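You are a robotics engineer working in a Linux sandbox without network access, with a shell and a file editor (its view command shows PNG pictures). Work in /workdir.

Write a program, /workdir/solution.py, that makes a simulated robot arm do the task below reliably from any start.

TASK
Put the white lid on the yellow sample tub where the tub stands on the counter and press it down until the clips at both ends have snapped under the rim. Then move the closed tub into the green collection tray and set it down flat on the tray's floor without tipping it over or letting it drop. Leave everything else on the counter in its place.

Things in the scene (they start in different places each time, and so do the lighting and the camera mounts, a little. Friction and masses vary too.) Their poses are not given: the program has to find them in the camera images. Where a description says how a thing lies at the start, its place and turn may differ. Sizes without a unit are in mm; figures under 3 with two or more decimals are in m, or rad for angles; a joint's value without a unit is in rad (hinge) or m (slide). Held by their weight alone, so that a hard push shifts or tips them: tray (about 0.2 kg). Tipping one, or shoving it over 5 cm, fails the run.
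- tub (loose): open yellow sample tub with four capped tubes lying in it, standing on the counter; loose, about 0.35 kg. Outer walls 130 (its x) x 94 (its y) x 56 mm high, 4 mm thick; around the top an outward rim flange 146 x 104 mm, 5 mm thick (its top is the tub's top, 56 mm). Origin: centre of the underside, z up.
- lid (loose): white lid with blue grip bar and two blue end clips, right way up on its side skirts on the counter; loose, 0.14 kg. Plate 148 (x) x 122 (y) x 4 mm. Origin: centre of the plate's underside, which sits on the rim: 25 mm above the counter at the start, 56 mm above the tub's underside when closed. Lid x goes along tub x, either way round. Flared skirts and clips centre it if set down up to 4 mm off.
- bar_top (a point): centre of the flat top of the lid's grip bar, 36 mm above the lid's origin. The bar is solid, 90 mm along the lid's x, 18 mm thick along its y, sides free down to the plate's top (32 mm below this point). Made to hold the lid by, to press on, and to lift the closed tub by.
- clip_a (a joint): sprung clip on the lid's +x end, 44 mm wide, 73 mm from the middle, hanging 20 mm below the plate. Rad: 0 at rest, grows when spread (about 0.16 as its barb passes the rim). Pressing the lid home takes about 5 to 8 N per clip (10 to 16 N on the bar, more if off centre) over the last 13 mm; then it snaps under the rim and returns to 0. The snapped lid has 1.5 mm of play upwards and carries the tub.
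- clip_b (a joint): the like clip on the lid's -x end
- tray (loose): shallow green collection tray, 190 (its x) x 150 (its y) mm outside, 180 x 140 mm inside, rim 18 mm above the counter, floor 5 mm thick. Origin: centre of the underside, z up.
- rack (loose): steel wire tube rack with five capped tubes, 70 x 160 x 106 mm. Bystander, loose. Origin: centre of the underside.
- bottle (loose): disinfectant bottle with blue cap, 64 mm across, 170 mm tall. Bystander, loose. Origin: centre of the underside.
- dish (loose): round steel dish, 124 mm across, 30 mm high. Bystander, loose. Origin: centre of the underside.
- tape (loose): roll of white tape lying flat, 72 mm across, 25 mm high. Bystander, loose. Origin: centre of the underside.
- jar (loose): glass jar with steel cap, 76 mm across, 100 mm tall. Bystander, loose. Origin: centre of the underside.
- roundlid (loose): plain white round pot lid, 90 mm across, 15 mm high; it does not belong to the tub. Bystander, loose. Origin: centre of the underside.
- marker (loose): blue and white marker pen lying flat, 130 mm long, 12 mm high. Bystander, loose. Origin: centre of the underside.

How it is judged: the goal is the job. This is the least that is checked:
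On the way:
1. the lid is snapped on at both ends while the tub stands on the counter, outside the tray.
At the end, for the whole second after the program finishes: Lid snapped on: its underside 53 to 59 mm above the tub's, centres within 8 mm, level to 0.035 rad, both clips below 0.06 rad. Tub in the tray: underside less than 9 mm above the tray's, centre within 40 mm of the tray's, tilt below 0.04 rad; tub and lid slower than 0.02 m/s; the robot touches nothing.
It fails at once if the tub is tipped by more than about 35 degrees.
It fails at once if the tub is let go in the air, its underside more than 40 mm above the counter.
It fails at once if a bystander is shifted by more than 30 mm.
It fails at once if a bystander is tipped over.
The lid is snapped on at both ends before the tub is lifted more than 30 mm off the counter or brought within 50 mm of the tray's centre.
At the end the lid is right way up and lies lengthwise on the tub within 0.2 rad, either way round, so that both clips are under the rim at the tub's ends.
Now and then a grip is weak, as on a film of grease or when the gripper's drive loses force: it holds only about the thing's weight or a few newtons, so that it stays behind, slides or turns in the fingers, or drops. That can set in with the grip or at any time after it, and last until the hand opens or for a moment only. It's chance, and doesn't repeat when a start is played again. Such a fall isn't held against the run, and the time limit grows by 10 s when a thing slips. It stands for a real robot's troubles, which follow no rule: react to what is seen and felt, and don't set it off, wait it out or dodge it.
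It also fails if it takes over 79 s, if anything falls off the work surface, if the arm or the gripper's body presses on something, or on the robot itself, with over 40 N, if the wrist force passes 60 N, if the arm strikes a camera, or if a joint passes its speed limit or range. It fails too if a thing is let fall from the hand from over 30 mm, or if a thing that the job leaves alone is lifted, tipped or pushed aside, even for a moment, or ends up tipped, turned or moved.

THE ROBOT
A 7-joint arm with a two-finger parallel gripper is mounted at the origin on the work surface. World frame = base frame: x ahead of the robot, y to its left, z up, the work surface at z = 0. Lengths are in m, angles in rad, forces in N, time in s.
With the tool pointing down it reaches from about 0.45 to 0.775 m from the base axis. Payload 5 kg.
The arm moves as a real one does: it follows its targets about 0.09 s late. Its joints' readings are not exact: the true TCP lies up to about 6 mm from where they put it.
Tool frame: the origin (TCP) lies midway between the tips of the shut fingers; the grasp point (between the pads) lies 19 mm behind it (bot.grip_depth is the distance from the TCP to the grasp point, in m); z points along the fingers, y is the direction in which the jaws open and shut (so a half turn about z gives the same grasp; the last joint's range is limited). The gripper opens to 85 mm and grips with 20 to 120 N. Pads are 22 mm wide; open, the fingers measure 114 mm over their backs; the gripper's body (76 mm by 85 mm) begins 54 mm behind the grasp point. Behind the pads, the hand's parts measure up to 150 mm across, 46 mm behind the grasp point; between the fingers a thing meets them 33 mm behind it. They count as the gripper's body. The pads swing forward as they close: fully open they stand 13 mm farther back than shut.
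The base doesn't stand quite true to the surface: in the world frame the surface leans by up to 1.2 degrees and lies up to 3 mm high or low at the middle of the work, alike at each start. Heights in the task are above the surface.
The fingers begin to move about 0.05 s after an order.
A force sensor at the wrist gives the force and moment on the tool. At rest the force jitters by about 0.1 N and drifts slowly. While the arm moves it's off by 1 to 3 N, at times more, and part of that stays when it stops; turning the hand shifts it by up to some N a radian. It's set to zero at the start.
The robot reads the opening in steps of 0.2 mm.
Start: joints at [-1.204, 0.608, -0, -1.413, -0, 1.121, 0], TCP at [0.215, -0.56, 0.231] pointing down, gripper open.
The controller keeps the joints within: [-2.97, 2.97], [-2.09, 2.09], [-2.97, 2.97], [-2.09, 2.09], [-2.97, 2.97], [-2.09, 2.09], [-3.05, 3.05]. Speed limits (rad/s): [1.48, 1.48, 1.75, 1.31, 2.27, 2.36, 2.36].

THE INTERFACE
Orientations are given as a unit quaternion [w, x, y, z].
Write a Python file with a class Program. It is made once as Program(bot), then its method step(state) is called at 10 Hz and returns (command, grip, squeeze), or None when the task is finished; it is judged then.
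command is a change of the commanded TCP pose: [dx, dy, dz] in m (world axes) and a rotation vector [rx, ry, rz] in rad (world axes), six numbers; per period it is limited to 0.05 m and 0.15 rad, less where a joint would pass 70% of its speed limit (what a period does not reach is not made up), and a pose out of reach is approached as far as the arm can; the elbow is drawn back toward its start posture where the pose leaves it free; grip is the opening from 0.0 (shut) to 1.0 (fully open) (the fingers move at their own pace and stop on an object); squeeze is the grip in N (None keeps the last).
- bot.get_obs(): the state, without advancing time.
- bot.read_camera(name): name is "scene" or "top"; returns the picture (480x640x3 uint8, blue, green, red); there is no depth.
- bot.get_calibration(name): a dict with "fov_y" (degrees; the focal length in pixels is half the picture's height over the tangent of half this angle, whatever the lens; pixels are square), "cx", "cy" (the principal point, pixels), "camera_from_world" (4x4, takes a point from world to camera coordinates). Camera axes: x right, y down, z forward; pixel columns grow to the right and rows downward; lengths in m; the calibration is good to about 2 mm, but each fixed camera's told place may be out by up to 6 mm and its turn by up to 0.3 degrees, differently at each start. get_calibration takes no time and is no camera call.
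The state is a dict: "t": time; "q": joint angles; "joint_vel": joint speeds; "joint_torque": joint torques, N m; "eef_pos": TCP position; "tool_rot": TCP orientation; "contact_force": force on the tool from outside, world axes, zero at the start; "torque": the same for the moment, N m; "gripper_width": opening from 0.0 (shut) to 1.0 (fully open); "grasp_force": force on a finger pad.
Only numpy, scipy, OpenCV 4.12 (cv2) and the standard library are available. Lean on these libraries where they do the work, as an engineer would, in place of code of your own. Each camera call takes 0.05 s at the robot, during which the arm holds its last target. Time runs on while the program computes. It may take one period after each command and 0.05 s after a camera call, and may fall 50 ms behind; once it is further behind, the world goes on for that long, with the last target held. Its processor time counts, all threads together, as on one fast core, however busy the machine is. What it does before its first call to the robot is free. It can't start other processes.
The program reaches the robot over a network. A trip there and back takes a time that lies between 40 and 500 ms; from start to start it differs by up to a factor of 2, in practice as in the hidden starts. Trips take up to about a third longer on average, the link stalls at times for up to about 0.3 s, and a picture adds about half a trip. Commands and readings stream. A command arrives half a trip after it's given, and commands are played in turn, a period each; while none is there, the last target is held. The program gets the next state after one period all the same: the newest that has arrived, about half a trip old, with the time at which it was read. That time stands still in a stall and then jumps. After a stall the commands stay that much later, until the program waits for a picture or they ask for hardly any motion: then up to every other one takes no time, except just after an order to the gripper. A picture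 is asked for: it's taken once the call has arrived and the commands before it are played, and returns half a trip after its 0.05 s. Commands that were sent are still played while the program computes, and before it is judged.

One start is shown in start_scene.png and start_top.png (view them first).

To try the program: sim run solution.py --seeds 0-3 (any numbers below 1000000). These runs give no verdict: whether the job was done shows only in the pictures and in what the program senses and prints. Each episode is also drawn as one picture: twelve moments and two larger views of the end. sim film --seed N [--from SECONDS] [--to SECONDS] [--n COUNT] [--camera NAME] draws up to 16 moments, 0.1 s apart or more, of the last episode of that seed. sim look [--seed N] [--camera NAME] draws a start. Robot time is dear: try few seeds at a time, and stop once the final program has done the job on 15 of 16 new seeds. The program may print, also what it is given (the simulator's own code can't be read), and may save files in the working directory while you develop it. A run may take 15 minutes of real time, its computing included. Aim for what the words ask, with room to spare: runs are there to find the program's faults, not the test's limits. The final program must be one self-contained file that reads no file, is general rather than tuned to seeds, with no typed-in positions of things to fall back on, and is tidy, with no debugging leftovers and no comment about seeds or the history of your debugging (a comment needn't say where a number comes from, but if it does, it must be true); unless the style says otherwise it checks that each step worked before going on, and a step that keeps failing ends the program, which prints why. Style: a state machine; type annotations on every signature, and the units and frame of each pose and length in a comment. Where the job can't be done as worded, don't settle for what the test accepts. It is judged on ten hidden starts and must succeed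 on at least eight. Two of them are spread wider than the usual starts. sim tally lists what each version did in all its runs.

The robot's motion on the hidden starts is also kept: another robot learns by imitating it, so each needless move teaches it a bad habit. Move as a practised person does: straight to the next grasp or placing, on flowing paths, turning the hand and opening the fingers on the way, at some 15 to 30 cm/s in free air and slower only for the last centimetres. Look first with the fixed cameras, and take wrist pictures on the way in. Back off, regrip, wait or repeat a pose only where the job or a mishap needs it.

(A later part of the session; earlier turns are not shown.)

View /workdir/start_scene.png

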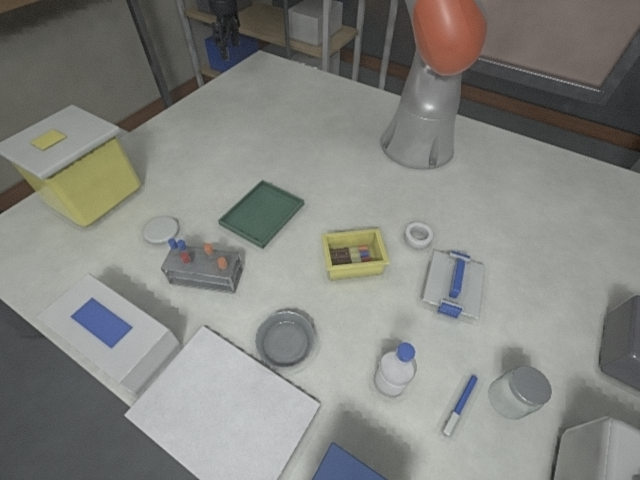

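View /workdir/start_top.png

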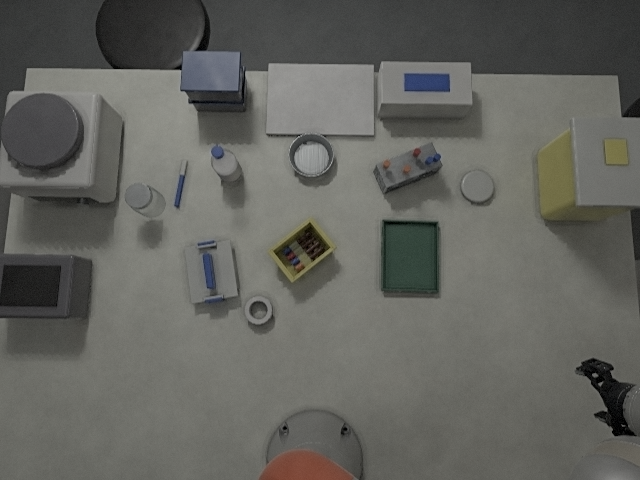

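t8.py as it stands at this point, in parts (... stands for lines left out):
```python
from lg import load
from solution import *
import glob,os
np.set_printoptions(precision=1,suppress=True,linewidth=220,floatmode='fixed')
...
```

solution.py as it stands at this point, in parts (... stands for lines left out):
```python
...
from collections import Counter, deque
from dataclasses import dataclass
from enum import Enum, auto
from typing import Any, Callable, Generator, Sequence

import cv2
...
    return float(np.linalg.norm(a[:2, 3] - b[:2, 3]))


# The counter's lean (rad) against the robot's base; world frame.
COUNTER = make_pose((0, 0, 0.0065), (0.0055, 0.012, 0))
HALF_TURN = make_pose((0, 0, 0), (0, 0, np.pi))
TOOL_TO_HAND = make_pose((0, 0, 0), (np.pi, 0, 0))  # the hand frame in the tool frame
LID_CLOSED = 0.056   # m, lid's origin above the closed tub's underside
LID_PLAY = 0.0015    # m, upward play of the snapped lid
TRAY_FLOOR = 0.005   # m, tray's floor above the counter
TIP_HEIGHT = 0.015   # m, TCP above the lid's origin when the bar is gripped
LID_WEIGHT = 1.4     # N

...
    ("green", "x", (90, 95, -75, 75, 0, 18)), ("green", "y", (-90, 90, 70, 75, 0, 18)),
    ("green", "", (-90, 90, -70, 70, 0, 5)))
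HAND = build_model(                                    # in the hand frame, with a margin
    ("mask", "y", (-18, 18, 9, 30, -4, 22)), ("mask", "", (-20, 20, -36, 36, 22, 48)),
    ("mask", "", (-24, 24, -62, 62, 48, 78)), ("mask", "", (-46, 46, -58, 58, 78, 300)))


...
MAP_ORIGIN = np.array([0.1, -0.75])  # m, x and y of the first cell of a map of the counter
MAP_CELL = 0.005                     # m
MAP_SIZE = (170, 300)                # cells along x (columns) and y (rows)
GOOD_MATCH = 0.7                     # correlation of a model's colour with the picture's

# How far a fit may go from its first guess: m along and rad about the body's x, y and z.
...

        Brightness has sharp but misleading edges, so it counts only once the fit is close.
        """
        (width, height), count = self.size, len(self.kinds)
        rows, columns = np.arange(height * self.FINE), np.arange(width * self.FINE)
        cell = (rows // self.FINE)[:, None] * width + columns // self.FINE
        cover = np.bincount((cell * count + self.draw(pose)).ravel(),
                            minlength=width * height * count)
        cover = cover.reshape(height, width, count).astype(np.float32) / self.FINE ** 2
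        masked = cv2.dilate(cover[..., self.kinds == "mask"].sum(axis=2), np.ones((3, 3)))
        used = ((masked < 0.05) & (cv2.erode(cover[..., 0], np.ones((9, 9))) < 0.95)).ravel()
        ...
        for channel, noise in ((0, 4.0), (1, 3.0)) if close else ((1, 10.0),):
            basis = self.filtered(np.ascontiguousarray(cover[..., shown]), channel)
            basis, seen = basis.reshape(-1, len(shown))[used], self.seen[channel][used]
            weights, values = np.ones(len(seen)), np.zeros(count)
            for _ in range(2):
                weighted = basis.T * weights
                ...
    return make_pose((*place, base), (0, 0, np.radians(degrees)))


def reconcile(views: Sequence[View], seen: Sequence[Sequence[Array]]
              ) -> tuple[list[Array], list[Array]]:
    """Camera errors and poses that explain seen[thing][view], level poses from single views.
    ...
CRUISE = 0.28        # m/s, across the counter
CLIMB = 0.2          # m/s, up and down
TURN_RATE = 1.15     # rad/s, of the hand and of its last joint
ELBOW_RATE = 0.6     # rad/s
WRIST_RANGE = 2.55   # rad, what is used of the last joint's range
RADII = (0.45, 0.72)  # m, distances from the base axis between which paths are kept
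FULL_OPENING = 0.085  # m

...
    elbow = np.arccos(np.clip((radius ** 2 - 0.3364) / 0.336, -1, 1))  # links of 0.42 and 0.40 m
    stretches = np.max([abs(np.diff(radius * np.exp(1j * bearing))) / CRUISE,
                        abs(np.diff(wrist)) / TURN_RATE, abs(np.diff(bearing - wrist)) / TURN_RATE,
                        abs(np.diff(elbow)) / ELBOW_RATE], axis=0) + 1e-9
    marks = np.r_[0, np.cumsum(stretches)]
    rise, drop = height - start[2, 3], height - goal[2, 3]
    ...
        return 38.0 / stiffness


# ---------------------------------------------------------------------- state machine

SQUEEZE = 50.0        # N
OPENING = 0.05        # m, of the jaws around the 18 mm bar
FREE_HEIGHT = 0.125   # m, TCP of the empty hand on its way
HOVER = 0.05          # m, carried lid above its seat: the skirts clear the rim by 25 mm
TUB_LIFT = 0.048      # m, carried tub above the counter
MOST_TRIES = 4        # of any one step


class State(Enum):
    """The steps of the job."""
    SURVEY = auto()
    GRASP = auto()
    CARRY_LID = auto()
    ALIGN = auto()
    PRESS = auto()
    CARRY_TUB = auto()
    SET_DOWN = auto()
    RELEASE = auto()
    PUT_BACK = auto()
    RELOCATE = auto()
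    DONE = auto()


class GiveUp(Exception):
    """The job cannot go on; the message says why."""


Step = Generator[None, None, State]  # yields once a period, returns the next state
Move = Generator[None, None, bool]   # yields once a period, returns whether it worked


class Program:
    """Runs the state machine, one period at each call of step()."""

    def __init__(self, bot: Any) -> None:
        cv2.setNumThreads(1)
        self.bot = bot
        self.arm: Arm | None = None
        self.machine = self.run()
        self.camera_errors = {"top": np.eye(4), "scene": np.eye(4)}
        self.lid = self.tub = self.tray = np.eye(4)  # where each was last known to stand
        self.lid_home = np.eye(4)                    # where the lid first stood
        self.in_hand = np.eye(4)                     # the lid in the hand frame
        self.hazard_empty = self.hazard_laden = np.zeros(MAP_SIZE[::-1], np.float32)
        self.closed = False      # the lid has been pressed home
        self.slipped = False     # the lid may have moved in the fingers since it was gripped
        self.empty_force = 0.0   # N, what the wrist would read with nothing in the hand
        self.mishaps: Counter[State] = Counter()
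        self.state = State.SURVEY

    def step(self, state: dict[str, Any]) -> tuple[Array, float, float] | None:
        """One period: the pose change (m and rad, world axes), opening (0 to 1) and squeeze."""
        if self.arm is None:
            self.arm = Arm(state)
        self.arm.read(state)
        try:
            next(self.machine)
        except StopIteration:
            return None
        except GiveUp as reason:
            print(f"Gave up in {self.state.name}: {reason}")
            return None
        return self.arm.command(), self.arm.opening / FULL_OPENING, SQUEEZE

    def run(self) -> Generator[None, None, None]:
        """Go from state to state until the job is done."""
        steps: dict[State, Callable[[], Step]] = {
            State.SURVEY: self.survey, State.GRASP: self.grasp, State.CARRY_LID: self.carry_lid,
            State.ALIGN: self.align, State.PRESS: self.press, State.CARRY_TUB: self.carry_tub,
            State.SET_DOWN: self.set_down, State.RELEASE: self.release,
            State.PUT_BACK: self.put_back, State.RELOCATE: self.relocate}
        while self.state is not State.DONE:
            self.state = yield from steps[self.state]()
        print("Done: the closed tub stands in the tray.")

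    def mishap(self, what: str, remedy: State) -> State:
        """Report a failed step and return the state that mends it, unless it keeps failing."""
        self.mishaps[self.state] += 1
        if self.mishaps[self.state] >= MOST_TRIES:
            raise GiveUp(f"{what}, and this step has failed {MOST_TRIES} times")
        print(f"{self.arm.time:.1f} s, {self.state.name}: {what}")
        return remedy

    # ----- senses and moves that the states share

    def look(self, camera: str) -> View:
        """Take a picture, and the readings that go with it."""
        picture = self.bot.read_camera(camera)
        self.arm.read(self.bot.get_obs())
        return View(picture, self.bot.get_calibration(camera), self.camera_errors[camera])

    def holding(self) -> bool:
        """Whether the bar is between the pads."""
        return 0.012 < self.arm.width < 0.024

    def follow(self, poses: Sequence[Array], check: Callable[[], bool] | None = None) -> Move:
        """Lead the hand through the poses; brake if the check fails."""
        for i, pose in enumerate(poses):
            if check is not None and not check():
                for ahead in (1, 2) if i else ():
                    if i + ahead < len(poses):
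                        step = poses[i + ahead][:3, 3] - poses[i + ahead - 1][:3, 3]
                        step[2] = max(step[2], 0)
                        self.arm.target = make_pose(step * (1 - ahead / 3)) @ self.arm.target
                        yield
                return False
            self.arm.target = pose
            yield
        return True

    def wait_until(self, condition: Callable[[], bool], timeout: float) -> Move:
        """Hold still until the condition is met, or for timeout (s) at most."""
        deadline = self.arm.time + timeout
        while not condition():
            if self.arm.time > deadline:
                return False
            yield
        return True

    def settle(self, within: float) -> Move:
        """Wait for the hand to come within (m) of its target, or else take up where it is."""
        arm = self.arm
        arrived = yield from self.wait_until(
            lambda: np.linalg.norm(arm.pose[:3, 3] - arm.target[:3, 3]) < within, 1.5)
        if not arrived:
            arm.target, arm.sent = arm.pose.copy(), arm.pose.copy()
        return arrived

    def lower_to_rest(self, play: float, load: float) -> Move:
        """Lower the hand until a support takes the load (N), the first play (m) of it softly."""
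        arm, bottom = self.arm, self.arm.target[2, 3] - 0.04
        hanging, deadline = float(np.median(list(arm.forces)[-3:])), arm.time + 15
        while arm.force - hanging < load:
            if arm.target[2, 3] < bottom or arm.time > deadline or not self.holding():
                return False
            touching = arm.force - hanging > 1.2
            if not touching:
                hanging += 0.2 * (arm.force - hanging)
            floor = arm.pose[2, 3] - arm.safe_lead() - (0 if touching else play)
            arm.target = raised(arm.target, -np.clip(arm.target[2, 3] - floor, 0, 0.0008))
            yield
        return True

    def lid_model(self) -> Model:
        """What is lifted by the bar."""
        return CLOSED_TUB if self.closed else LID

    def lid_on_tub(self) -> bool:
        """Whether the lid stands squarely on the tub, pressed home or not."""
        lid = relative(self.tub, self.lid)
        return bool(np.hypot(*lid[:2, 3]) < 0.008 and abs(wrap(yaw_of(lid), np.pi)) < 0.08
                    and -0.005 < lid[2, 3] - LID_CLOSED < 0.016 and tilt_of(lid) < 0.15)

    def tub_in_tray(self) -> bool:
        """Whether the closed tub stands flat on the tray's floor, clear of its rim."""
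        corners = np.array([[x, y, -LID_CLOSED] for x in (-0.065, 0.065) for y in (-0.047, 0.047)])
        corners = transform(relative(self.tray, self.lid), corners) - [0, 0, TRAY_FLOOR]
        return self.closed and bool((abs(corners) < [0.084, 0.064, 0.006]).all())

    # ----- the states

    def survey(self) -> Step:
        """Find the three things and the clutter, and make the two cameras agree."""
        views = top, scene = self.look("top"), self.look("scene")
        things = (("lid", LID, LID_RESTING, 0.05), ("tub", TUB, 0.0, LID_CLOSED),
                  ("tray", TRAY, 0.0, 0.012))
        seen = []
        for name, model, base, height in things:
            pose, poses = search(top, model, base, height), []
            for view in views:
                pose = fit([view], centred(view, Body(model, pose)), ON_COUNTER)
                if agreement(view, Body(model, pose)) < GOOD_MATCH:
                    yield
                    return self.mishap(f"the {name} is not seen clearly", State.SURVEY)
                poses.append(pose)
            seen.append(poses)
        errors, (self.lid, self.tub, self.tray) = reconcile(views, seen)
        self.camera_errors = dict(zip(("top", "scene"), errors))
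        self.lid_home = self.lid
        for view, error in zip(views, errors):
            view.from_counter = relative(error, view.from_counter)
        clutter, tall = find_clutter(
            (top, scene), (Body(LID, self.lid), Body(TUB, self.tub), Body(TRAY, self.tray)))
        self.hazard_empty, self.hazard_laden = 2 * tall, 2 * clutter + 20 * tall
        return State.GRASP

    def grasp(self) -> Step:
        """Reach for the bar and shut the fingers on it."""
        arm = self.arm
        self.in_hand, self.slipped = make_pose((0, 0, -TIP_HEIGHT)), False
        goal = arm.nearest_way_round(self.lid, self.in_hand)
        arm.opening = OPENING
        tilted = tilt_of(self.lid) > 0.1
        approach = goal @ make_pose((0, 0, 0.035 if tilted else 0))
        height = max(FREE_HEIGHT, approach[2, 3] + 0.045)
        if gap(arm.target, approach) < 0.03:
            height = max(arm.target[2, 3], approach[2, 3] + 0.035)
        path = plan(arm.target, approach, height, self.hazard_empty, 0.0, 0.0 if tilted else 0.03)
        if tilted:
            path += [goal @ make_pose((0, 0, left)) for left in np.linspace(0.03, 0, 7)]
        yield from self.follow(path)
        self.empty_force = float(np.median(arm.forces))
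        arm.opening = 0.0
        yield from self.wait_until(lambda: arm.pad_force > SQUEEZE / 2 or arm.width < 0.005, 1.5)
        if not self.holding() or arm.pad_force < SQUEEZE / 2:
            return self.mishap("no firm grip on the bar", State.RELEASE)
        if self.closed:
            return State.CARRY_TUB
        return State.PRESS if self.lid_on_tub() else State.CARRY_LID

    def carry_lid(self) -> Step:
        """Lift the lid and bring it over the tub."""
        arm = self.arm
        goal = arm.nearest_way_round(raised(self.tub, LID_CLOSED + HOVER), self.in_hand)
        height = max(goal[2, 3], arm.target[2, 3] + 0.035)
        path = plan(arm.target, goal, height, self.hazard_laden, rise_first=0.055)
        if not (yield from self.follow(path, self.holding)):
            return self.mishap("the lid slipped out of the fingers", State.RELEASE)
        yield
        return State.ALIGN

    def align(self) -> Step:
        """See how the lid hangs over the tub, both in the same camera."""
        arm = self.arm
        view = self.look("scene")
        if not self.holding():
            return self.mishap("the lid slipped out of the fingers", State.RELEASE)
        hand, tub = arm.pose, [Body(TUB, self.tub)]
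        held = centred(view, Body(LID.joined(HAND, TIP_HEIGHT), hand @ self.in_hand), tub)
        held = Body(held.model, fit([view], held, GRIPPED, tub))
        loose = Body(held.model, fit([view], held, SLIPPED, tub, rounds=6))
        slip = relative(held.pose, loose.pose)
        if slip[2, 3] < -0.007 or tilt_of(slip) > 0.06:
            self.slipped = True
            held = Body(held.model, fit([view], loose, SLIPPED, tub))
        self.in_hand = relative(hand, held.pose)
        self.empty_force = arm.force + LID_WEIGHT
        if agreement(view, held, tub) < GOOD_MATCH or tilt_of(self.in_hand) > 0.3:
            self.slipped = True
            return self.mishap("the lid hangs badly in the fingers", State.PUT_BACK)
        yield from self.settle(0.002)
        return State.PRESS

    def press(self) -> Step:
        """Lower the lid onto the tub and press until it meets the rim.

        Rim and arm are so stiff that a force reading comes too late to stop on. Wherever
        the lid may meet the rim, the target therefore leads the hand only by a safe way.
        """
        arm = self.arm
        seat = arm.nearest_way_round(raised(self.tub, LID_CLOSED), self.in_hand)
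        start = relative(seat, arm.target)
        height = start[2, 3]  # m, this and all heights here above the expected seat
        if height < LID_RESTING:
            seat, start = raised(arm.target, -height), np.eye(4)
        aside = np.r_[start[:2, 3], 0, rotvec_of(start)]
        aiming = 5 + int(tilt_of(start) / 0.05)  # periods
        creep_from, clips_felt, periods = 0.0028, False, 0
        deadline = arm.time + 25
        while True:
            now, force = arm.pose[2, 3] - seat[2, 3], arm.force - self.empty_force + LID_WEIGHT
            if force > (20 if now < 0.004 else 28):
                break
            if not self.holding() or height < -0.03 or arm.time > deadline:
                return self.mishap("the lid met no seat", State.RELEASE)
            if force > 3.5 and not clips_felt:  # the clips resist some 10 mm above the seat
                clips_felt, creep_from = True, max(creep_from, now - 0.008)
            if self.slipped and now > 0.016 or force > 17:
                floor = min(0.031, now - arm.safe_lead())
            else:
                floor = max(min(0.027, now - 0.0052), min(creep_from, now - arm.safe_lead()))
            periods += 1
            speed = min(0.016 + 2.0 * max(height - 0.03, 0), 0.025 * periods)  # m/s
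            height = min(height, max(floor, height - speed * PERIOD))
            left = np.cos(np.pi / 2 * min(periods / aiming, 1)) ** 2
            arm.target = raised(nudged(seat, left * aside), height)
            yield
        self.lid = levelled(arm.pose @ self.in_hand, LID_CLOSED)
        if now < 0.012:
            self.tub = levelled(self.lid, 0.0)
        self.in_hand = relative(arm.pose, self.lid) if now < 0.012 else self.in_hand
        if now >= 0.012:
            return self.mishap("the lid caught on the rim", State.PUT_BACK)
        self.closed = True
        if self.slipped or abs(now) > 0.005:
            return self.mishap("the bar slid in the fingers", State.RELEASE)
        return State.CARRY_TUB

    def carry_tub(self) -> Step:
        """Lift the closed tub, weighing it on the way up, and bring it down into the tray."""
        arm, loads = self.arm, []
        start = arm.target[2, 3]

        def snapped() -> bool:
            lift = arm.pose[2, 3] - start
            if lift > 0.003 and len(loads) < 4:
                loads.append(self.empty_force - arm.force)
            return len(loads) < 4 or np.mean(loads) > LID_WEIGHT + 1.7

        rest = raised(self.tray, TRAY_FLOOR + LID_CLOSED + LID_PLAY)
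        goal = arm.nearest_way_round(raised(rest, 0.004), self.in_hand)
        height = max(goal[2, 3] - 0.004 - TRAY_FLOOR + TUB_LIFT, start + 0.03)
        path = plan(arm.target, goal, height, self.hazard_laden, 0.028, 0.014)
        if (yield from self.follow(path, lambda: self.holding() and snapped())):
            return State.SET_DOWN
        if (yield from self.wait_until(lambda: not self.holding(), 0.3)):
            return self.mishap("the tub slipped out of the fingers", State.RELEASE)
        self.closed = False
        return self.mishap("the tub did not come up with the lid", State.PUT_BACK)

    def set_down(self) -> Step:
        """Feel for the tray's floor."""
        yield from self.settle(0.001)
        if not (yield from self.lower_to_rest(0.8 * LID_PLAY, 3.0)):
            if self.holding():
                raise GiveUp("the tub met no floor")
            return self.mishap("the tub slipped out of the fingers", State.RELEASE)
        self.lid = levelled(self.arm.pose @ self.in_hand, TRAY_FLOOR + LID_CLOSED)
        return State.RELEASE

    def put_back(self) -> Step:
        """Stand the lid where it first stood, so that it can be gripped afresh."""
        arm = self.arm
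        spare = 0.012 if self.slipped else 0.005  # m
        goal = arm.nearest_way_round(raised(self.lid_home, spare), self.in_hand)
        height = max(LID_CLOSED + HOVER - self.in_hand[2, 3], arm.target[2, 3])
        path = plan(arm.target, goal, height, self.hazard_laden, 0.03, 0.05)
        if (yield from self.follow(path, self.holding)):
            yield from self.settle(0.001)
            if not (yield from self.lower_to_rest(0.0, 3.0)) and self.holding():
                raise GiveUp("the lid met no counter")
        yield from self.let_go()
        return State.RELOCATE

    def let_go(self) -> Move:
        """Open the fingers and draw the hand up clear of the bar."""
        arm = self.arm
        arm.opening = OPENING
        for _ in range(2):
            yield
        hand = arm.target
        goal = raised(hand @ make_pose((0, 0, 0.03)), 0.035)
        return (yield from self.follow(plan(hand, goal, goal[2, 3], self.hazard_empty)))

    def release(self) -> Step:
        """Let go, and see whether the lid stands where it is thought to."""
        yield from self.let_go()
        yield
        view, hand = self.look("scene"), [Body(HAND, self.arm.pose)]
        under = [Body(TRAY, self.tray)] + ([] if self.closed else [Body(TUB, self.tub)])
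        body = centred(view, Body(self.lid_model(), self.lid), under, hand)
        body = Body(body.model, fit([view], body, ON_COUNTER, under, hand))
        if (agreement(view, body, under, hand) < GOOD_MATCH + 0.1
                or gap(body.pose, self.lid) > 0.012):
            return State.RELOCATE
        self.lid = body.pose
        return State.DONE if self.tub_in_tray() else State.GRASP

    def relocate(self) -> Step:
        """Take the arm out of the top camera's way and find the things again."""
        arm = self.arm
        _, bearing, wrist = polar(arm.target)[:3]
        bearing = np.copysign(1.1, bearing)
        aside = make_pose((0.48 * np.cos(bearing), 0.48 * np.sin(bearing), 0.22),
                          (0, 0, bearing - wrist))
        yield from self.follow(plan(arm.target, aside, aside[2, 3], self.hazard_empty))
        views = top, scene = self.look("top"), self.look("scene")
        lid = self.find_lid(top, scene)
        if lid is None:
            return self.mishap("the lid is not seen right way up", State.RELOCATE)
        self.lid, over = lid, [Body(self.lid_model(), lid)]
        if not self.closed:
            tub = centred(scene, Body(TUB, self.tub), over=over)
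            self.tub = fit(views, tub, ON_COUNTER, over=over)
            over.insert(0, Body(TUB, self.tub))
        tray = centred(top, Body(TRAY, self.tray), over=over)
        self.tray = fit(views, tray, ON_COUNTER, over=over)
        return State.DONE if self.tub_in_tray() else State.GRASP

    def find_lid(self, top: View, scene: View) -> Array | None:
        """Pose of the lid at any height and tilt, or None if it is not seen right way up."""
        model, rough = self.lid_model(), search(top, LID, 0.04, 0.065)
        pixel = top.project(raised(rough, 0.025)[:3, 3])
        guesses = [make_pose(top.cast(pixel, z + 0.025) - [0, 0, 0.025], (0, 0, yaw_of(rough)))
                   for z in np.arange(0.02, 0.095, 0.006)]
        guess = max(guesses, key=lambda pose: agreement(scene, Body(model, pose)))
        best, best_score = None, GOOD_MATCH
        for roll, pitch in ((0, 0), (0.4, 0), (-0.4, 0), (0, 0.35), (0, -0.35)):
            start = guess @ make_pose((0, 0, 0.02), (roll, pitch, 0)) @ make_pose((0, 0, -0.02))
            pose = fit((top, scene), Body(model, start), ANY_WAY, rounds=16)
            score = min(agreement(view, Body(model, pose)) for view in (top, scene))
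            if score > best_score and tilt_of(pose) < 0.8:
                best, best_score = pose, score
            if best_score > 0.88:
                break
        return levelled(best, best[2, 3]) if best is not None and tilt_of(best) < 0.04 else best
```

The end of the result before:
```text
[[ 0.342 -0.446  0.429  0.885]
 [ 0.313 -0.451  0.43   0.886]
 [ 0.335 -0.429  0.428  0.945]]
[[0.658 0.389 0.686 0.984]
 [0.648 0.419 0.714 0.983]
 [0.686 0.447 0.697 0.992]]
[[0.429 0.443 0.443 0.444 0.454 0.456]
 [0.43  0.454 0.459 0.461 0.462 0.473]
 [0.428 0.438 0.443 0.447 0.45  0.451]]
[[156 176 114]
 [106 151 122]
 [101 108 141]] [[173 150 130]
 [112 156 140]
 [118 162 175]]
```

```bash
cd /workdir; cp solution.py v1.py; python3 - <<'E'
s=open('solution.py').read()
def rep(a,b,n=1):
    global s
    assert s.count(a)>=1,a
    s=s.replace(a,b)
rep('''# The counter's lean (rad) against the robot's base; world frame.
COUNTER = make_pose((0, 0, 0.0065), (0.0055, 0.012, 0))''','''# The counter frame in the world frame. Its lean, the same at every start, was measured by touch.
COUNTER = make_pose((0, 0, 0.003), (0.0037, 0.0045, 0))''')
rep("TIP_HEIGHT = 0.015","TIP_HEIGHT = 0.018")
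rep('''    ("mask", "y", (-18, 18, 9, 30, -4, 22)), ("mask", "", (-20, 20, -36, 36, 22, 48)),
    ("mask", "", (-24, 24, -62, 62, 48, 78)), ("mask", "", (-46, 46, -58, 58, 78, 300)))''',
'''    ("mask", "y", (-19, 19, 9, 26, -6, 22)), ("mask", "y", (-21, 21, 6, 44, 22, 42)),
    ("mask", "", (-24, 24, -68, 68, 42, 70)), ("mask", "", (-48, 48, -68, 68, 70, 300)))''')
rep('''                        abs(np.diff(elbow)) / ELBOW_RATE], axis=0) + 1e-9''','''                        abs(np.diff(elbow)) / ELBOW_RATE,
                        np.linalg.norm(np.diff(route[:, 3:], axis=0), axis=1) / TILT_RATE],
                       axis=0) + 1e-9''')
rep("ELBOW_RATE = 0.6     # rad/s\n","ELBOW_RATE = 0.6     # rad/s\nTILT_RATE = 0.4      # rad/s\n")
s=s[:s.index("# ---------------------------------------------------------------------- state machine")]
s+='''# ---------------------------------------------------------------------- state machine

SQUEEZE = 50.0        # N
FIRM = 0.9 * SQUEEZE  # N, the least pad force of a sound grip
OPENING = 0.05        # m, of the jaws around the 18 mm bar
FREE_HEIGHT = 0.125   # m, TCP of the empty hand on its way
HOVER = 0.05          # m, carried lid above its seat: the skirts clear the rim by 25 mm
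TUB_LIFT = 0.048      # m, carried tub above the counter
LONGEST_SLIDE = 0.022  # m, of the bar in the fingers before it leaves them
MOST_TRIES = 4        # of any one step


class State(Enum):
    """The steps of the job."""
    SURVEY = auto()
    REACH = auto()
    GRIP = auto()
    CARRY_LID = auto()
    ALIGN = auto()
    PRESS = auto()
    CARRY_TUB = auto()
    SET_DOWN = auto()
    RELEASE = auto()
    REGRIP = auto()
    PUT_BACK = auto()
    RELOCATE = auto()
    DONE = auto()


class GiveUp(Exception):
    """The job cannot go on; the message says why."""


Step = Generator[None, None, State]  # yields once a period, returns the next state
Move = Generator[None, None, bool]   # yields once a period, returns whether it worked


class Program:
    """Runs the state machine, one period at each call of step()."""

    def __init__(self, bot: Any) -> None:
        cv2.setNumThreads(1)
        self.bot = bot
        self.arm: Arm | None = None
        self.state = State.SURVEY
        self.machine = self.run()
        self.mishaps: Counter[State] = Counter()
        self.camera_errors = {"top": np.eye(4), "scene": np.eye(4)}
        self.hazard_empty = self.hazard_laden = np.zeros(MAP_SIZE[::-1], np.float32)
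        self.lid = self.tub = self.tray = np.eye(4)  # where each was last known to stand
        self.lid_home = np.eye(4)                    # where the lid first stood
        self.in_hand = np.eye(4)                     # the lid in the hand frame
        self.closed = False     # the lid has been pressed home
        self.doubt = 0.0        # m, how much lower the lid may hang than in_hand says
        self.empty_force = 0.0  # N, what the wrist would read with nothing in the hand

    def step(self, state: dict[str, Any]) -> tuple[Array, float, float] | None:
        """One period: the pose change (m and rad, world axes), opening (0 to 1) and squeeze."""
        if self.arm is None:
            self.arm = Arm(state)
        self.arm.read(state)
        try:
            next(self.machine)
        except StopIteration:
            return None
        except GiveUp as reason:
            print(f"Gave up in {self.state.name}: {reason}")
            return None
        return self.arm.command(), self.arm.opening / FULL_OPENING, SQUEEZE

    def run(self) -> Generator[None, None, None]:
        """Go from state to state until the job is done."""
        steps: dict[State, Callable[[], Step]] = {
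            State.SURVEY: self.survey, State.REACH: self.reach, State.GRIP: self.grip,
            State.CARRY_LID: self.carry_lid, State.ALIGN: self.align, State.PRESS: self.press,
            State.CARRY_TUB: self.carry_tub, State.SET_DOWN: self.set_down,
            State.RELEASE: self.release, State.REGRIP: self.regrip,
            State.PUT_BACK: self.put_back, State.RELOCATE: self.relocate}
        while self.state is not State.DONE:
            self.state = yield from steps[self.state]()
        print("Done: the closed tub stands in the tray.")

    def mishap(self, what: str, remedy: State) -> State:
        """Report a failed step and return the state that mends it, unless it keeps failing."""
        self.mishaps[self.state] += 1
        if self.mishaps[self.state] >= MOST_TRIES:
            raise GiveUp(f"{what}, and this step has failed {MOST_TRIES} times")
        print(f"{self.arm.time:.1f} s, {self.state.name}: {what}")
        return remedy

    # ----- senses and moves that the states share

    def look(self, camera: str) -> View:
        """Take a picture, and the readings that go with it."""
        picture = self.bot.read_camera(camera)
        self.arm.read(self.bot.get_obs())
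        return View(picture, self.bot.get_calibration(camera), self.camera_errors[camera])

    def holding(self) -> bool:
        """Whether the bar is between the pads. A weak grip casts doubt on where it is."""
        if self.arm.pad_force < FIRM:
            self.doubt = LONGEST_SLIDE
        return 0.012 < self.arm.width < 0.024

    def lid_model(self) -> Model:
        """What is lifted by the bar, in the lid's frame."""
        return CLOSED_TUB if self.closed else LID

    def lid_on_tub(self) -> bool:
        """Whether the lid stands squarely on the tub, pressed home or not."""
        lid = relative(self.tub, self.lid)
        return bool(np.hypot(*lid[:2, 3]) < 0.008 and abs(wrap(yaw_of(lid), np.pi)) < 0.08
                    and -0.005 < lid[2, 3] - LID_CLOSED < 0.016 and tilt_of(lid) < 0.15)

    def tub_in_tray(self) -> bool:
        """Whether the closed tub stands flat on the tray's floor, clear of its rim."""
        corners = np.array([[x, y, -LID_CLOSED] for x in (-0.065, 0.065) for y in (-0.047, 0.047)])
        corners = transform(relative(self.tray, self.lid), corners) - [0, 0, TRAY_FLOOR]
        return self.closed and bool((abs(corners) < [0.085, 0.065, 0.006]).all())

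    def follow(self, poses: Sequence[Array], check: Callable[[], bool] | None = None) -> Move:
        """Lead the hand through the poses; if the check fails, brake without sinking further."""
        for i, pose in enumerate(poses):
            if check is not None and not check():
                shift = pose[:3, 3] - self.arm.target[:3, 3]
                shift[2] = max(shift[2], 0)
                for share in (0.7, 0.35) if i else ():
                    self.arm.target = make_pose(share * shift) @ self.arm.target
                    yield
                return False
            self.arm.target = pose
            yield
        return True

    def wait_until(self, condition: Callable[[], bool], timeout: float) -> Move:
        """Hold still until the condition is met, or for timeout (s) at most."""
        deadline = self.arm.time + timeout
        while not condition():
            if self.arm.time > deadline:
                return False
            yield
        return True

    def settle(self) -> Move:
        """Wait for the hand to reach its target; if it cannot, make where it is the target."""
        arm = self.arm
        arrived = yield from self.wait_until(
            lambda: gap(arm.pose, arm.target) < 0.002
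            and abs(arm.pose[2, 3] - arm.target[2, 3]) < 0.0005, 1.5)
        if not arrived:
            arm.target, arm.sent = arm.pose.copy(), arm.pose.copy()
        return arrived

    def lower_to_rest(self, play: float) -> Move:
        """Lower the hand until what it holds is borne from below; play (m) yields before that."""
        arm, bottom = self.arm, self.arm.target[2, 3] - 0.045
        hanging, deadline = arm.force, arm.time + 20
        while arm.force - hanging < 3.0:
            if not self.holding():
                return False
            if arm.target[2, 3] < bottom or arm.time > deadline:
                raise GiveUp("there is nothing to stand on where it was expected")
            touching = arm.force - hanging > 1.2
            if not touching:
                hanging += 0.25 * (arm.force - hanging)
            floor = arm.pose[2, 3] - arm.safe_lead() - (0 if touching else play)
            arm.target = raised(arm.target, -np.clip(arm.target[2, 3] - floor, 0, 0.0008))
            yield
        return True

    def let_go(self) -> Move:
        """Open the fingers and draw the hand up clear of the bar."""
        arm = self.arm
        arm.opening = OPENING
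        for _ in range(2):
            yield
        rise = max(self.lid[2, 3] + TIP_HEIGHT + 0.065 - arm.target[2, 3], 0.0)
        goal = raised(arm.target, rise)
        return (yield from self.follow(plan(arm.target, goal, goal[2, 3], self.hazard_empty)))

    # ----- the states

    def survey(self) -> Step:
        """Find the three things and the clutter, and make the two cameras agree."""
        views = top, scene = self.look("top"), self.look("scene")
        seen = []
        for name, model, base, height in (("lid", LID, LID_RESTING, 0.05),
                                          ("tub", TUB, 0.0, LID_CLOSED),
                                          ("tray", TRAY, 0.0, 0.012)):
            pose, poses = search(top, model, base, height), []
            for view in views:
                pose = fit([view], centred(view, Body(model, pose)), ON_COUNTER)
                if agreement(view, Body(model, pose)) < FAIR_MATCH:
                    yield
                    return self.mishap(f"the {name} is not seen clearly", State.SURVEY)
                poses.append(pose)
            seen.append(poses)
        errors, (self.lid, tub, self.tray) = reconcile(views, seen)
        self.camera_errors = dict(zip(("top", "scene"), errors))
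        for view, error in zip(views, errors):
            view.from_counter = relative(error, view.from_counter)
        self.lid_home = self.lid
        self.tub = fit([scene], Body(TUB, tub), SLID)  # the camera that will guide the lid
        clutter, tall = find_clutter(
            views, (Body(LID, self.lid), Body(TUB, self.tub), Body(TRAY, self.tray)))
        self.hazard_empty, self.hazard_laden = 2 * tall, 2 * clutter + 20 * tall
        return State.REACH

    def reach(self) -> Step:
        """Bring the open fingers around the bar, along the lid's own z axis at the last."""
        arm = self.arm
        self.in_hand = make_pose((0, 0, -TIP_HEIGHT))
        goal = arm.nearest_way_round(self.lid, self.in_hand)
        arm.opening = OPENING
        slant = 0.035 if tilt_of(self.lid) > 0.1 else 0.0  # m
        near = goal @ make_pose((0, 0, slant))
        height = max(FREE_HEIGHT, goal[2, 3] + 0.05)
        path = plan(arm.target, near, height, self.hazard_empty, drop_last=0.0 if slant else 0.03)
        if slant:
            path += [goal @ make_pose((0, 0, slant * np.cos(angle) ** 2))
                     for angle in np.linspace(0, np.pi / 2, 7)[1:]]
        yield from self.follow(path)
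        self.empty_force = float(np.median(arm.forces))
        return State.GRIP

    def grip(self) -> Step:
        """Shut the fingers on the bar."""
        arm = self.arm
        arm.opening = 0.0
        yield from self.wait_until(lambda: arm.width < 0.024, 1.5)
        firm = yield from self.wait_until(lambda: arm.pad_force > FIRM, 0.4)
        yield from self.settle()
        if not 0.012 < arm.width < 0.024:
            return self.mishap("the fingers missed the bar", State.RELEASE)
        if not firm:
            return self.mishap("the grip is weak", State.REGRIP)
        if self.closed:
            return State.CARRY_TUB
        return State.PRESS if self.lid_on_tub() else State.CARRY_LID

    def carry_lid(self) -> Step:
        """Lift the lid and bring it over the tub."""
        arm = self.arm
        goal = arm.nearest_way_round(raised(self.tub, LID_CLOSED + HOVER), self.in_hand)
        height = max(goal[2, 3], arm.target[2, 3] + 0.035)
        path = plan(arm.target, goal, height, self.hazard_laden, rise_first=0.055)
        if not (yield from self.follow(path, self.holding)):
            return self.mishap("the lid slipped out of the fingers", State.RELEASE)
        yield
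        return State.ALIGN

    def align(self) -> Step:
        """See how the lid hangs over the tub, in the camera that placed the tub."""
        arm = self.arm
        view = self.look("scene")
        if not self.holding():
            return self.mishap("the lid slipped out of the fingers", State.RELEASE)
        hand, tub, model = arm.pose, [Body(TUB, self.tub)], LID.joined(HAND, TIP_HEIGHT)
        lid = fit([view], centred(view, Body(model, hand @ self.in_hand), tub), GRIPPED, tub)
        # One camera judges height poorly, so a slip is believed only if it shows plainly,
        # or if the grip has felt weak.
        loose = fit([view], Body(model, lid), SLIPPED, tub, rounds=6)
        slip = relative(lid, loose)
        weakened = self.doubt >= LONGEST_SLIDE
        if -slip[2, 3] > (0.003 if weakened else 0.009) or tilt_of(slip) > 0.085:
            lid, self.doubt = fit([view], Body(model, loose), SLIPPED, tub), 0.008
        else:
            self.doubt = 0.0
        self.in_hand = relative(hand, lid)
        if agreement(view, Body(model, lid), tub) < FAIR_MATCH or tilt_of(self.in_hand) > 0.3:
            self.doubt = LONGEST_SLIDE
            return self.mishap("the lid hangs badly in the fingers", State.PUT_BACK)
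        self.empty_force = arm.force + LID_WEIGHT
        yield from self.settle()
        return State.PRESS

    def press(self) -> Step:
        """Lower the lid onto the tub and press until it meets the rim.

        Rim and arm are so stiff that a force reading comes too late to stop on. Wherever
        the lid may meet the rim, the target therefore leads the hand only by a safe way.
        """
        arm = self.arm
        seat = arm.nearest_way_round(raised(self.tub, LID_CLOSED), self.in_hand)
        start = relative(seat, arm.target)
        height = start[2, 3]  # m; this and all heights here are above the expected seat
        creep_from, doubt = 0.0022, self.doubt
        if height < LID_RESTING:  # the lid already stands on the tub
            seat, start, creep_from = raised(arm.target, -height), np.eye(4), height
        aside = np.r_[start[:2, 3], 0, rotvec_of(start)]
        aiming = 5 + int(tilt_of(start) / 0.04)  # periods
        clips_felt, deadline = False, arm.time + 25
        for period in count(1):
            now, force = arm.pose[2, 3] - seat[2, 3], arm.force - self.empty_force + LID_WEIGHT
            if force > (20 if now < 0.004 else 28):
                break
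            if not self.holding():
                return self.mishap("the lid slipped out of the fingers", State.RELEASE)
            if height < -0.035 or arm.time > deadline:
                raise GiveUp("the lid met no rim")
            if force > 3.5 and not clips_felt:  # the clips resist some 9 mm above the seat
                clips_felt, creep_from = True, max(creep_from, now - 0.0072)
            if force > 17 or doubt and now > LID_RESTING - doubt:  # a skirt may meet the rim
                floor = min(LID_RESTING + doubt, now - arm.safe_lead())
            else:
                floor = max(min(LID_RESTING + 0.002, now - 0.0052),
                            min(creep_from, now - arm.safe_lead()))
            speed = min(0.016 + 2.0 * max(height - 0.03, 0), 0.025 * period)  # m/s
            height = min(height, max(floor, height - speed * PERIOD))
            left = np.cos(np.pi / 2 * min(period / aiming, 1)) ** 2
            arm.target = raised(nudged(seat, left * aside), height)
            yield
        if now > 0.008 + doubt:
            return self.mishap("the lid caught on the rim", State.PUT_BACK)
        self.lid = levelled(arm.pose @ self.in_hand, LID_CLOSED)
        self.tub, self.in_hand = levelled(self.lid, 0.0), relative(arm.pose, self.lid)
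        self.closed, self.doubt = True, 0.0
        if arm.pad_force < FIRM or abs(now) > 0.004 or doubt:
            return self.mishap("the grip gave way", State.REGRIP)
        return State.CARRY_TUB

    def carry_tub(self) -> Step:
        """Lift the closed tub, weighing it on the way up, and bring it down into the tray."""
        arm, loads = self.arm, []
        start, rest = arm.target[2, 3], raised(self.tray, TRAY_FLOOR + LID_CLOSED)
        touch = arm.nearest_way_round(raised(rest, LID_PLAY), self.in_hand)

        def weighs_enough() -> bool:
            if arm.pose[2, 3] > start + 0.003 and len(loads) < 5:
                loads.append(self.empty_force - arm.force)
            return len(loads) < 5 or np.mean(loads) > LID_WEIGHT + 1.7

        def all_well() -> bool:
            sinking_in_doubt = (self.doubt > allowed and gap(arm.target, touch) < 0.1
                                and arm.target[2, 3] < touch[2, 3] + self.doubt + 0.014)
            return self.holding() and weighs_enough() and not sinking_in_doubt

        allowed = self.doubt
        height = max(touch[2, 3] - TRAY_FLOOR + TUB_LIFT, start + 0.03)
        path = plan(arm.target, raised(touch, 0.004 + allowed), height, self.hazard_laden,
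                    rise_first=0.028, drop_last=0.014)
        if (yield from self.follow(path, all_well)):
            return State.SET_DOWN
        if self.holding() and weighs_enough():
            goal = raised(touch, min(0.004 + self.doubt, arm.target[2, 3] - touch[2, 3]))
            path = plan(arm.target, goal, arm.target[2, 3], self.hazard_laden, drop_last=0.014)
            if (yield from self.follow(path, self.holding)):
                return State.SET_DOWN
        if (yield from self.wait_until(lambda: not self.holding(), 0.3)):
            return self.mishap("the tub slipped out of the fingers", State.RELEASE)
        self.closed, self.doubt = False, max(self.doubt, 0.01)
        return self.mishap("the tub did not come up with the lid", State.PUT_BACK)

    def set_down(self) -> Step:
        """Feel for the tray's floor."""
        yield from self.settle()
        self.lid = levelled(self.arm.pose @ self.in_hand, TRAY_FLOOR + LID_CLOSED)
        if not (yield from self.lower_to_rest(0.8 * LID_PLAY)):
            return self.mishap("the tub slipped out of the fingers", State.RELEASE)
        return State.RELEASE

    def release(self) -> Step:
        """Let go, and see whether the lid stands where it is thought to."""
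        yield from self.let_go()
        yield
        view, hand = self.look("scene"), [Body(HAND, self.arm.pose)]
        under = [Body(TRAY, self.tray)] + ([] if self.closed else [Body(TUB, self.tub)])
        body = centred(view, Body(self.lid_model(), self.lid), under, hand)
        body = Body(body.model, fit([view], body, ON_COUNTER, under, hand))
        if agreement(view, body, under, hand) < GOOD_MATCH or gap(body.pose, self.lid) > 0.015:
            return State.RELOCATE
        self.lid, self.doubt = body.pose, 0.003
        if self.tub_in_tray():
            return State.DONE
        if self.closed and gap(self.lid, self.tray) < 0.15:
            return self.mishap("the tub is not squarely in the tray", State.RELOCATE)
        return State.REACH

    def regrip(self) -> Step:
        """Open the fingers a little and bring them back to their height on the bar."""
        arm = self.arm
        arm.opening = 0.03
        yield from self.wait_until(lambda: arm.width > 0.024, 1.5)
        goal = raised(arm.target, -self.in_hand[2, 3] - TIP_HEIGHT)
        yield from self.follow(plan(arm.target, goal, goal[2, 3], self.hazard_empty))
        self.in_hand = relative(goal, self.lid)
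        return State.GRIP

    def put_back(self) -> Step:
        """Stand the lid where it first stood, so that it can be gripped afresh."""
        arm = self.arm
        goal = arm.nearest_way_round(raised(self.lid_home, 0.004 + self.doubt), self.in_hand)
        height = max(LID_CLOSED + HOVER - self.in_hand[2, 3], arm.target[2, 3])
        path = plan(arm.target, goal, height, self.hazard_laden, rise_first=0.03, drop_last=0.05)
        if (yield from self.follow(path, self.holding)):
            yield from self.settle()
            yield from self.lower_to_rest(0.0)
        self.lid = self.lid_home
        yield from self.let_go()
        return State.RELOCATE

    def relocate(self) -> Step:
        """Take the arm out of the top camera's way and find the things again."""
        arm = self.arm
        _, bearing, wrist = polar(arm.target)[:3]
        bearing = np.copysign(1.1, bearing)
        aside = make_pose((0.48 * np.cos(bearing), 0.48 * np.sin(bearing), 0.22),
                          (0, 0, bearing - wrist))
        yield from self.follow(plan(arm.target, aside, aside[2, 3], self.hazard_empty, 0.03))
        views = top, scene = self.look("top"), self.look("scene")
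        lid = find_lid(top, scene, self.lid_model())
        if lid is None:
            return self.mishap("the lid is not seen right way up", State.RELOCATE)
        self.lid, self.doubt = lid, 0.005
        self.closed = self.closed and lid[2, 3] > LID_CLOSED - 0.012
        over = [Body(self.lid_model(), lid)]
        if not self.closed:
            self.tub = find_again(views, Body(TUB, self.tub), LID_CLOSED, over)
            over.insert(0, Body(TUB, self.tub))
        self.tray = find_again(views, Body(TRAY, self.tray), 0.012, over)
        return State.DONE if self.tub_in_tray() else State.REACH
'''
rep("def reconcile(",'''def find_lid(top: View, scene: View, model: Model) -> Array | None:
    """Pose of a model with the lid at any height and tilt; None if not seen right way up."""
    rough = search(top, LID, 0.04, 0.065)
    bar = np.array([0, 0, 0.025])  # m, in the lid's frame: about the middle of its blue
    pixel = top.project(transform(rough, bar))
    guesses = [make_pose(top.cast(pixel, z + bar[2]) - bar, (0, 0, yaw_of(rough)))
               for z in np.arange(0.02, 0.095, 0.006)]
    guess = max(guesses, key=lambda pose: agreement(scene, Body(model, pose)))
    best, best_score = None, GOOD_MATCH
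    for roll, pitch in ((0, 0), (0.4, 0), (-0.4, 0), (0, 0.35), (0, -0.35)):
        start = guess @ make_pose(bar, (roll, pitch, 0)) @ make_pose(-bar)
        pose = fit((top, scene), Body(model, start), ANY_WAY, rounds=16)
        score = min(agreement(view, Body(model, pose)) for view in (top, scene))
        if score > best_score and tilt_of(pose) < 0.8:
            best, best_score = pose, score
        if best_score > 0.92:
            break
    return levelled(best, best[2, 3]) if best is not None and tilt_of(best) < 0.04 else best


def find_again(views: Sequence[View], body: Body, top: float, over: Sequence[Body]) -> Array:
    """Pose of a thing on the counter that may have moved and may be partly covered.

    Its colour shows at z = top (m); the first view is the one from above.
    """
    def score(pose: Array) -> float:
        return max(agreement(view, Body(body.model, pose), over=over) for view in views)

    pose = fit(views, body, ON_COUNTER, over=over)
    if score(pose) > 0.9:
        return pose
    found = Body(body.model, search(views[0], body.model, 0.0, top))
    return max(pose, fit(views, found, ON_COUNTER, over=over), key=score)


def reconcile(''')
rep("GOOD_MATCH = 0.7                     # correlation of a model's colour with the picture's","FAIR_MATCH, GOOD_MATCH = 0.6, 0.78   # correlations of a model's colour with the picture's")
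rep("ANY_WAY =","SLID = (0.02, 0.02, 0, 0, 0, 0)\nANY_WAY =")
rep("from typing","from itertools import count\nfrom typing")
rep("(width, height), count = self.size","(width, height), faces = self.size");rep("cell * count","cell * faces");rep("height * count","height * faces");rep("width, count)","width, faces)");rep("np.zeros(count)","np.zeros(faces)")
open('solution.py','w').write(s)
E
sed -i "s/'slipped'/'doubt'/" tail.py; sed -i 's/^from solution import \*/from solution import *\nimport solution; solution.COUNTER=make_pose((0, 0, 0.0065), (0.0055, 0.012, 0)); TIP_HEIGHT=.015/' t8.py; python3 t8.py | sed 's/array//g'
```

```text
data/log80995.pkl [ -2.1   0.9 -15.0] [(([ 4.5, -2.2,  3.3]), ([ -0.0, -39.2,   0.0])), (([ 3.9, -1.8,  2.3]), ([ -0.0, -41.1,  -0.1]))] 0.97
data/log70945.pkl [ -0.1  -6.1 -15.0] [(([0.2, 1.1, 0.7]), ([-0.0, -3.2, -0.8])), (([-0.8,  1.3, -1.0]), ([-0.0, -4.5, -0.9]))] 0.86
data/log93121.pkl [  0.0   4.7 -15.0] [(([3.6, 1.0, 3.0]), ([ -0.0, -16.4,   1.0])), (([6.0, 1.7, 6.7]), ([-0.0, -8.2,  0.9]))] 0.97
data/log59134.pkl [ -2.6  -2.8 -15.0] [(([-2.1, -0.9,  0.6]), ([ 0.0, 21.4, -0.5])), (([-2.1, -0.9,  0.6]), ([ 0.0, 21.4, -0.5]))] 0.97
data/log75617.pkl [  0.0   2.3 -15.0] [(([ 3.6, -3.7,  4.8]), ([  0.0, -25.4,  -0.6])), (([ 4.9, -5.2,  7.3]), ([ -0.0, -19.9,  -0.6]))] 0.98
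data/log57910.pkl [  1.3   1.3 -15.0] [(([3.6, 2.9, 4.1]), ([ -0.0, -10.3,   0.7])), (([1.3, 1.0, 2.4]), ([0.0, 5.5, 1.7]))] 0.91
data/log80392.pkl [  4.6  -2.9 -15.0] [(([-4.6, -2.6,  4.0]), ([0.0, 8.2, 0.8])), (([-5.5, -3.3,  5.2]), ([0.0, 6.4, 0.6]))] 0.93
data/log78442.pkl [ -2.4   2.2 -15.0] [(([ 7.5, -5.5,  6.4]), ([  0.0, -40.5,  -0.2])), (([ 5.4, -4.0,  4.7]), ([  0.0, -30.9,   0.0]))] 0.97
data/log45908.pkl [-11.7   4.9 -15.0] [(([-1.7,  0.0,  1.9]), ([ 0.0, -8.6,  1.5])), (([-4.8,  0.6,  3.8]), ([-0.0,  0.7,  1.0]))] 0.92
data/log89555.pkl [ -1.3   1.9 -15.0] [(([ 0.2, -3.8, -3.6]), ([ -0.0, -14.8,   0.2])), (([ 0.2, -3.4, -3.6]), ([  0.0, -11.6,   0.8]))] 0.87
data/log50158.pkl [  2.1   4.8 -15.0] [(([ 7.5, -3.9,  7.2]), ([ -0.0, -25.4,   1.4])), (([ 6.9, -3.7,  7.3]), ([  0.0, -16.3,   1.6]))] 0.98
data/log93055.pkl [  0.2  -1.8 -15.0] [(([-0.3, -5.1, -3.8]), ([0.0, 8.7, 0.3])), (([-0.3, -5.6, -4.3]), ([0.0, 7.2, 0.4]))] 0.92
data/log67619.pkl [  6.9   4.3 -15.0] [(([-1.8,  0.5, -4.5]), ([ -0.0, -12.0,   1.3])), (([-2.1,  0.4, -5.3]), ([  0.0, -14.0,   1.6]))] 0.97
data/log86218.pkl [ -0.4   3.8 -15.0] [(([ 6.3, -4.3,  4.0]), ([ -0.0, -57.4,   1.1])), (([10.2, -7.2, 10.1]), ([ -0.0, -52.9,   1.1]))] 0.97
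```

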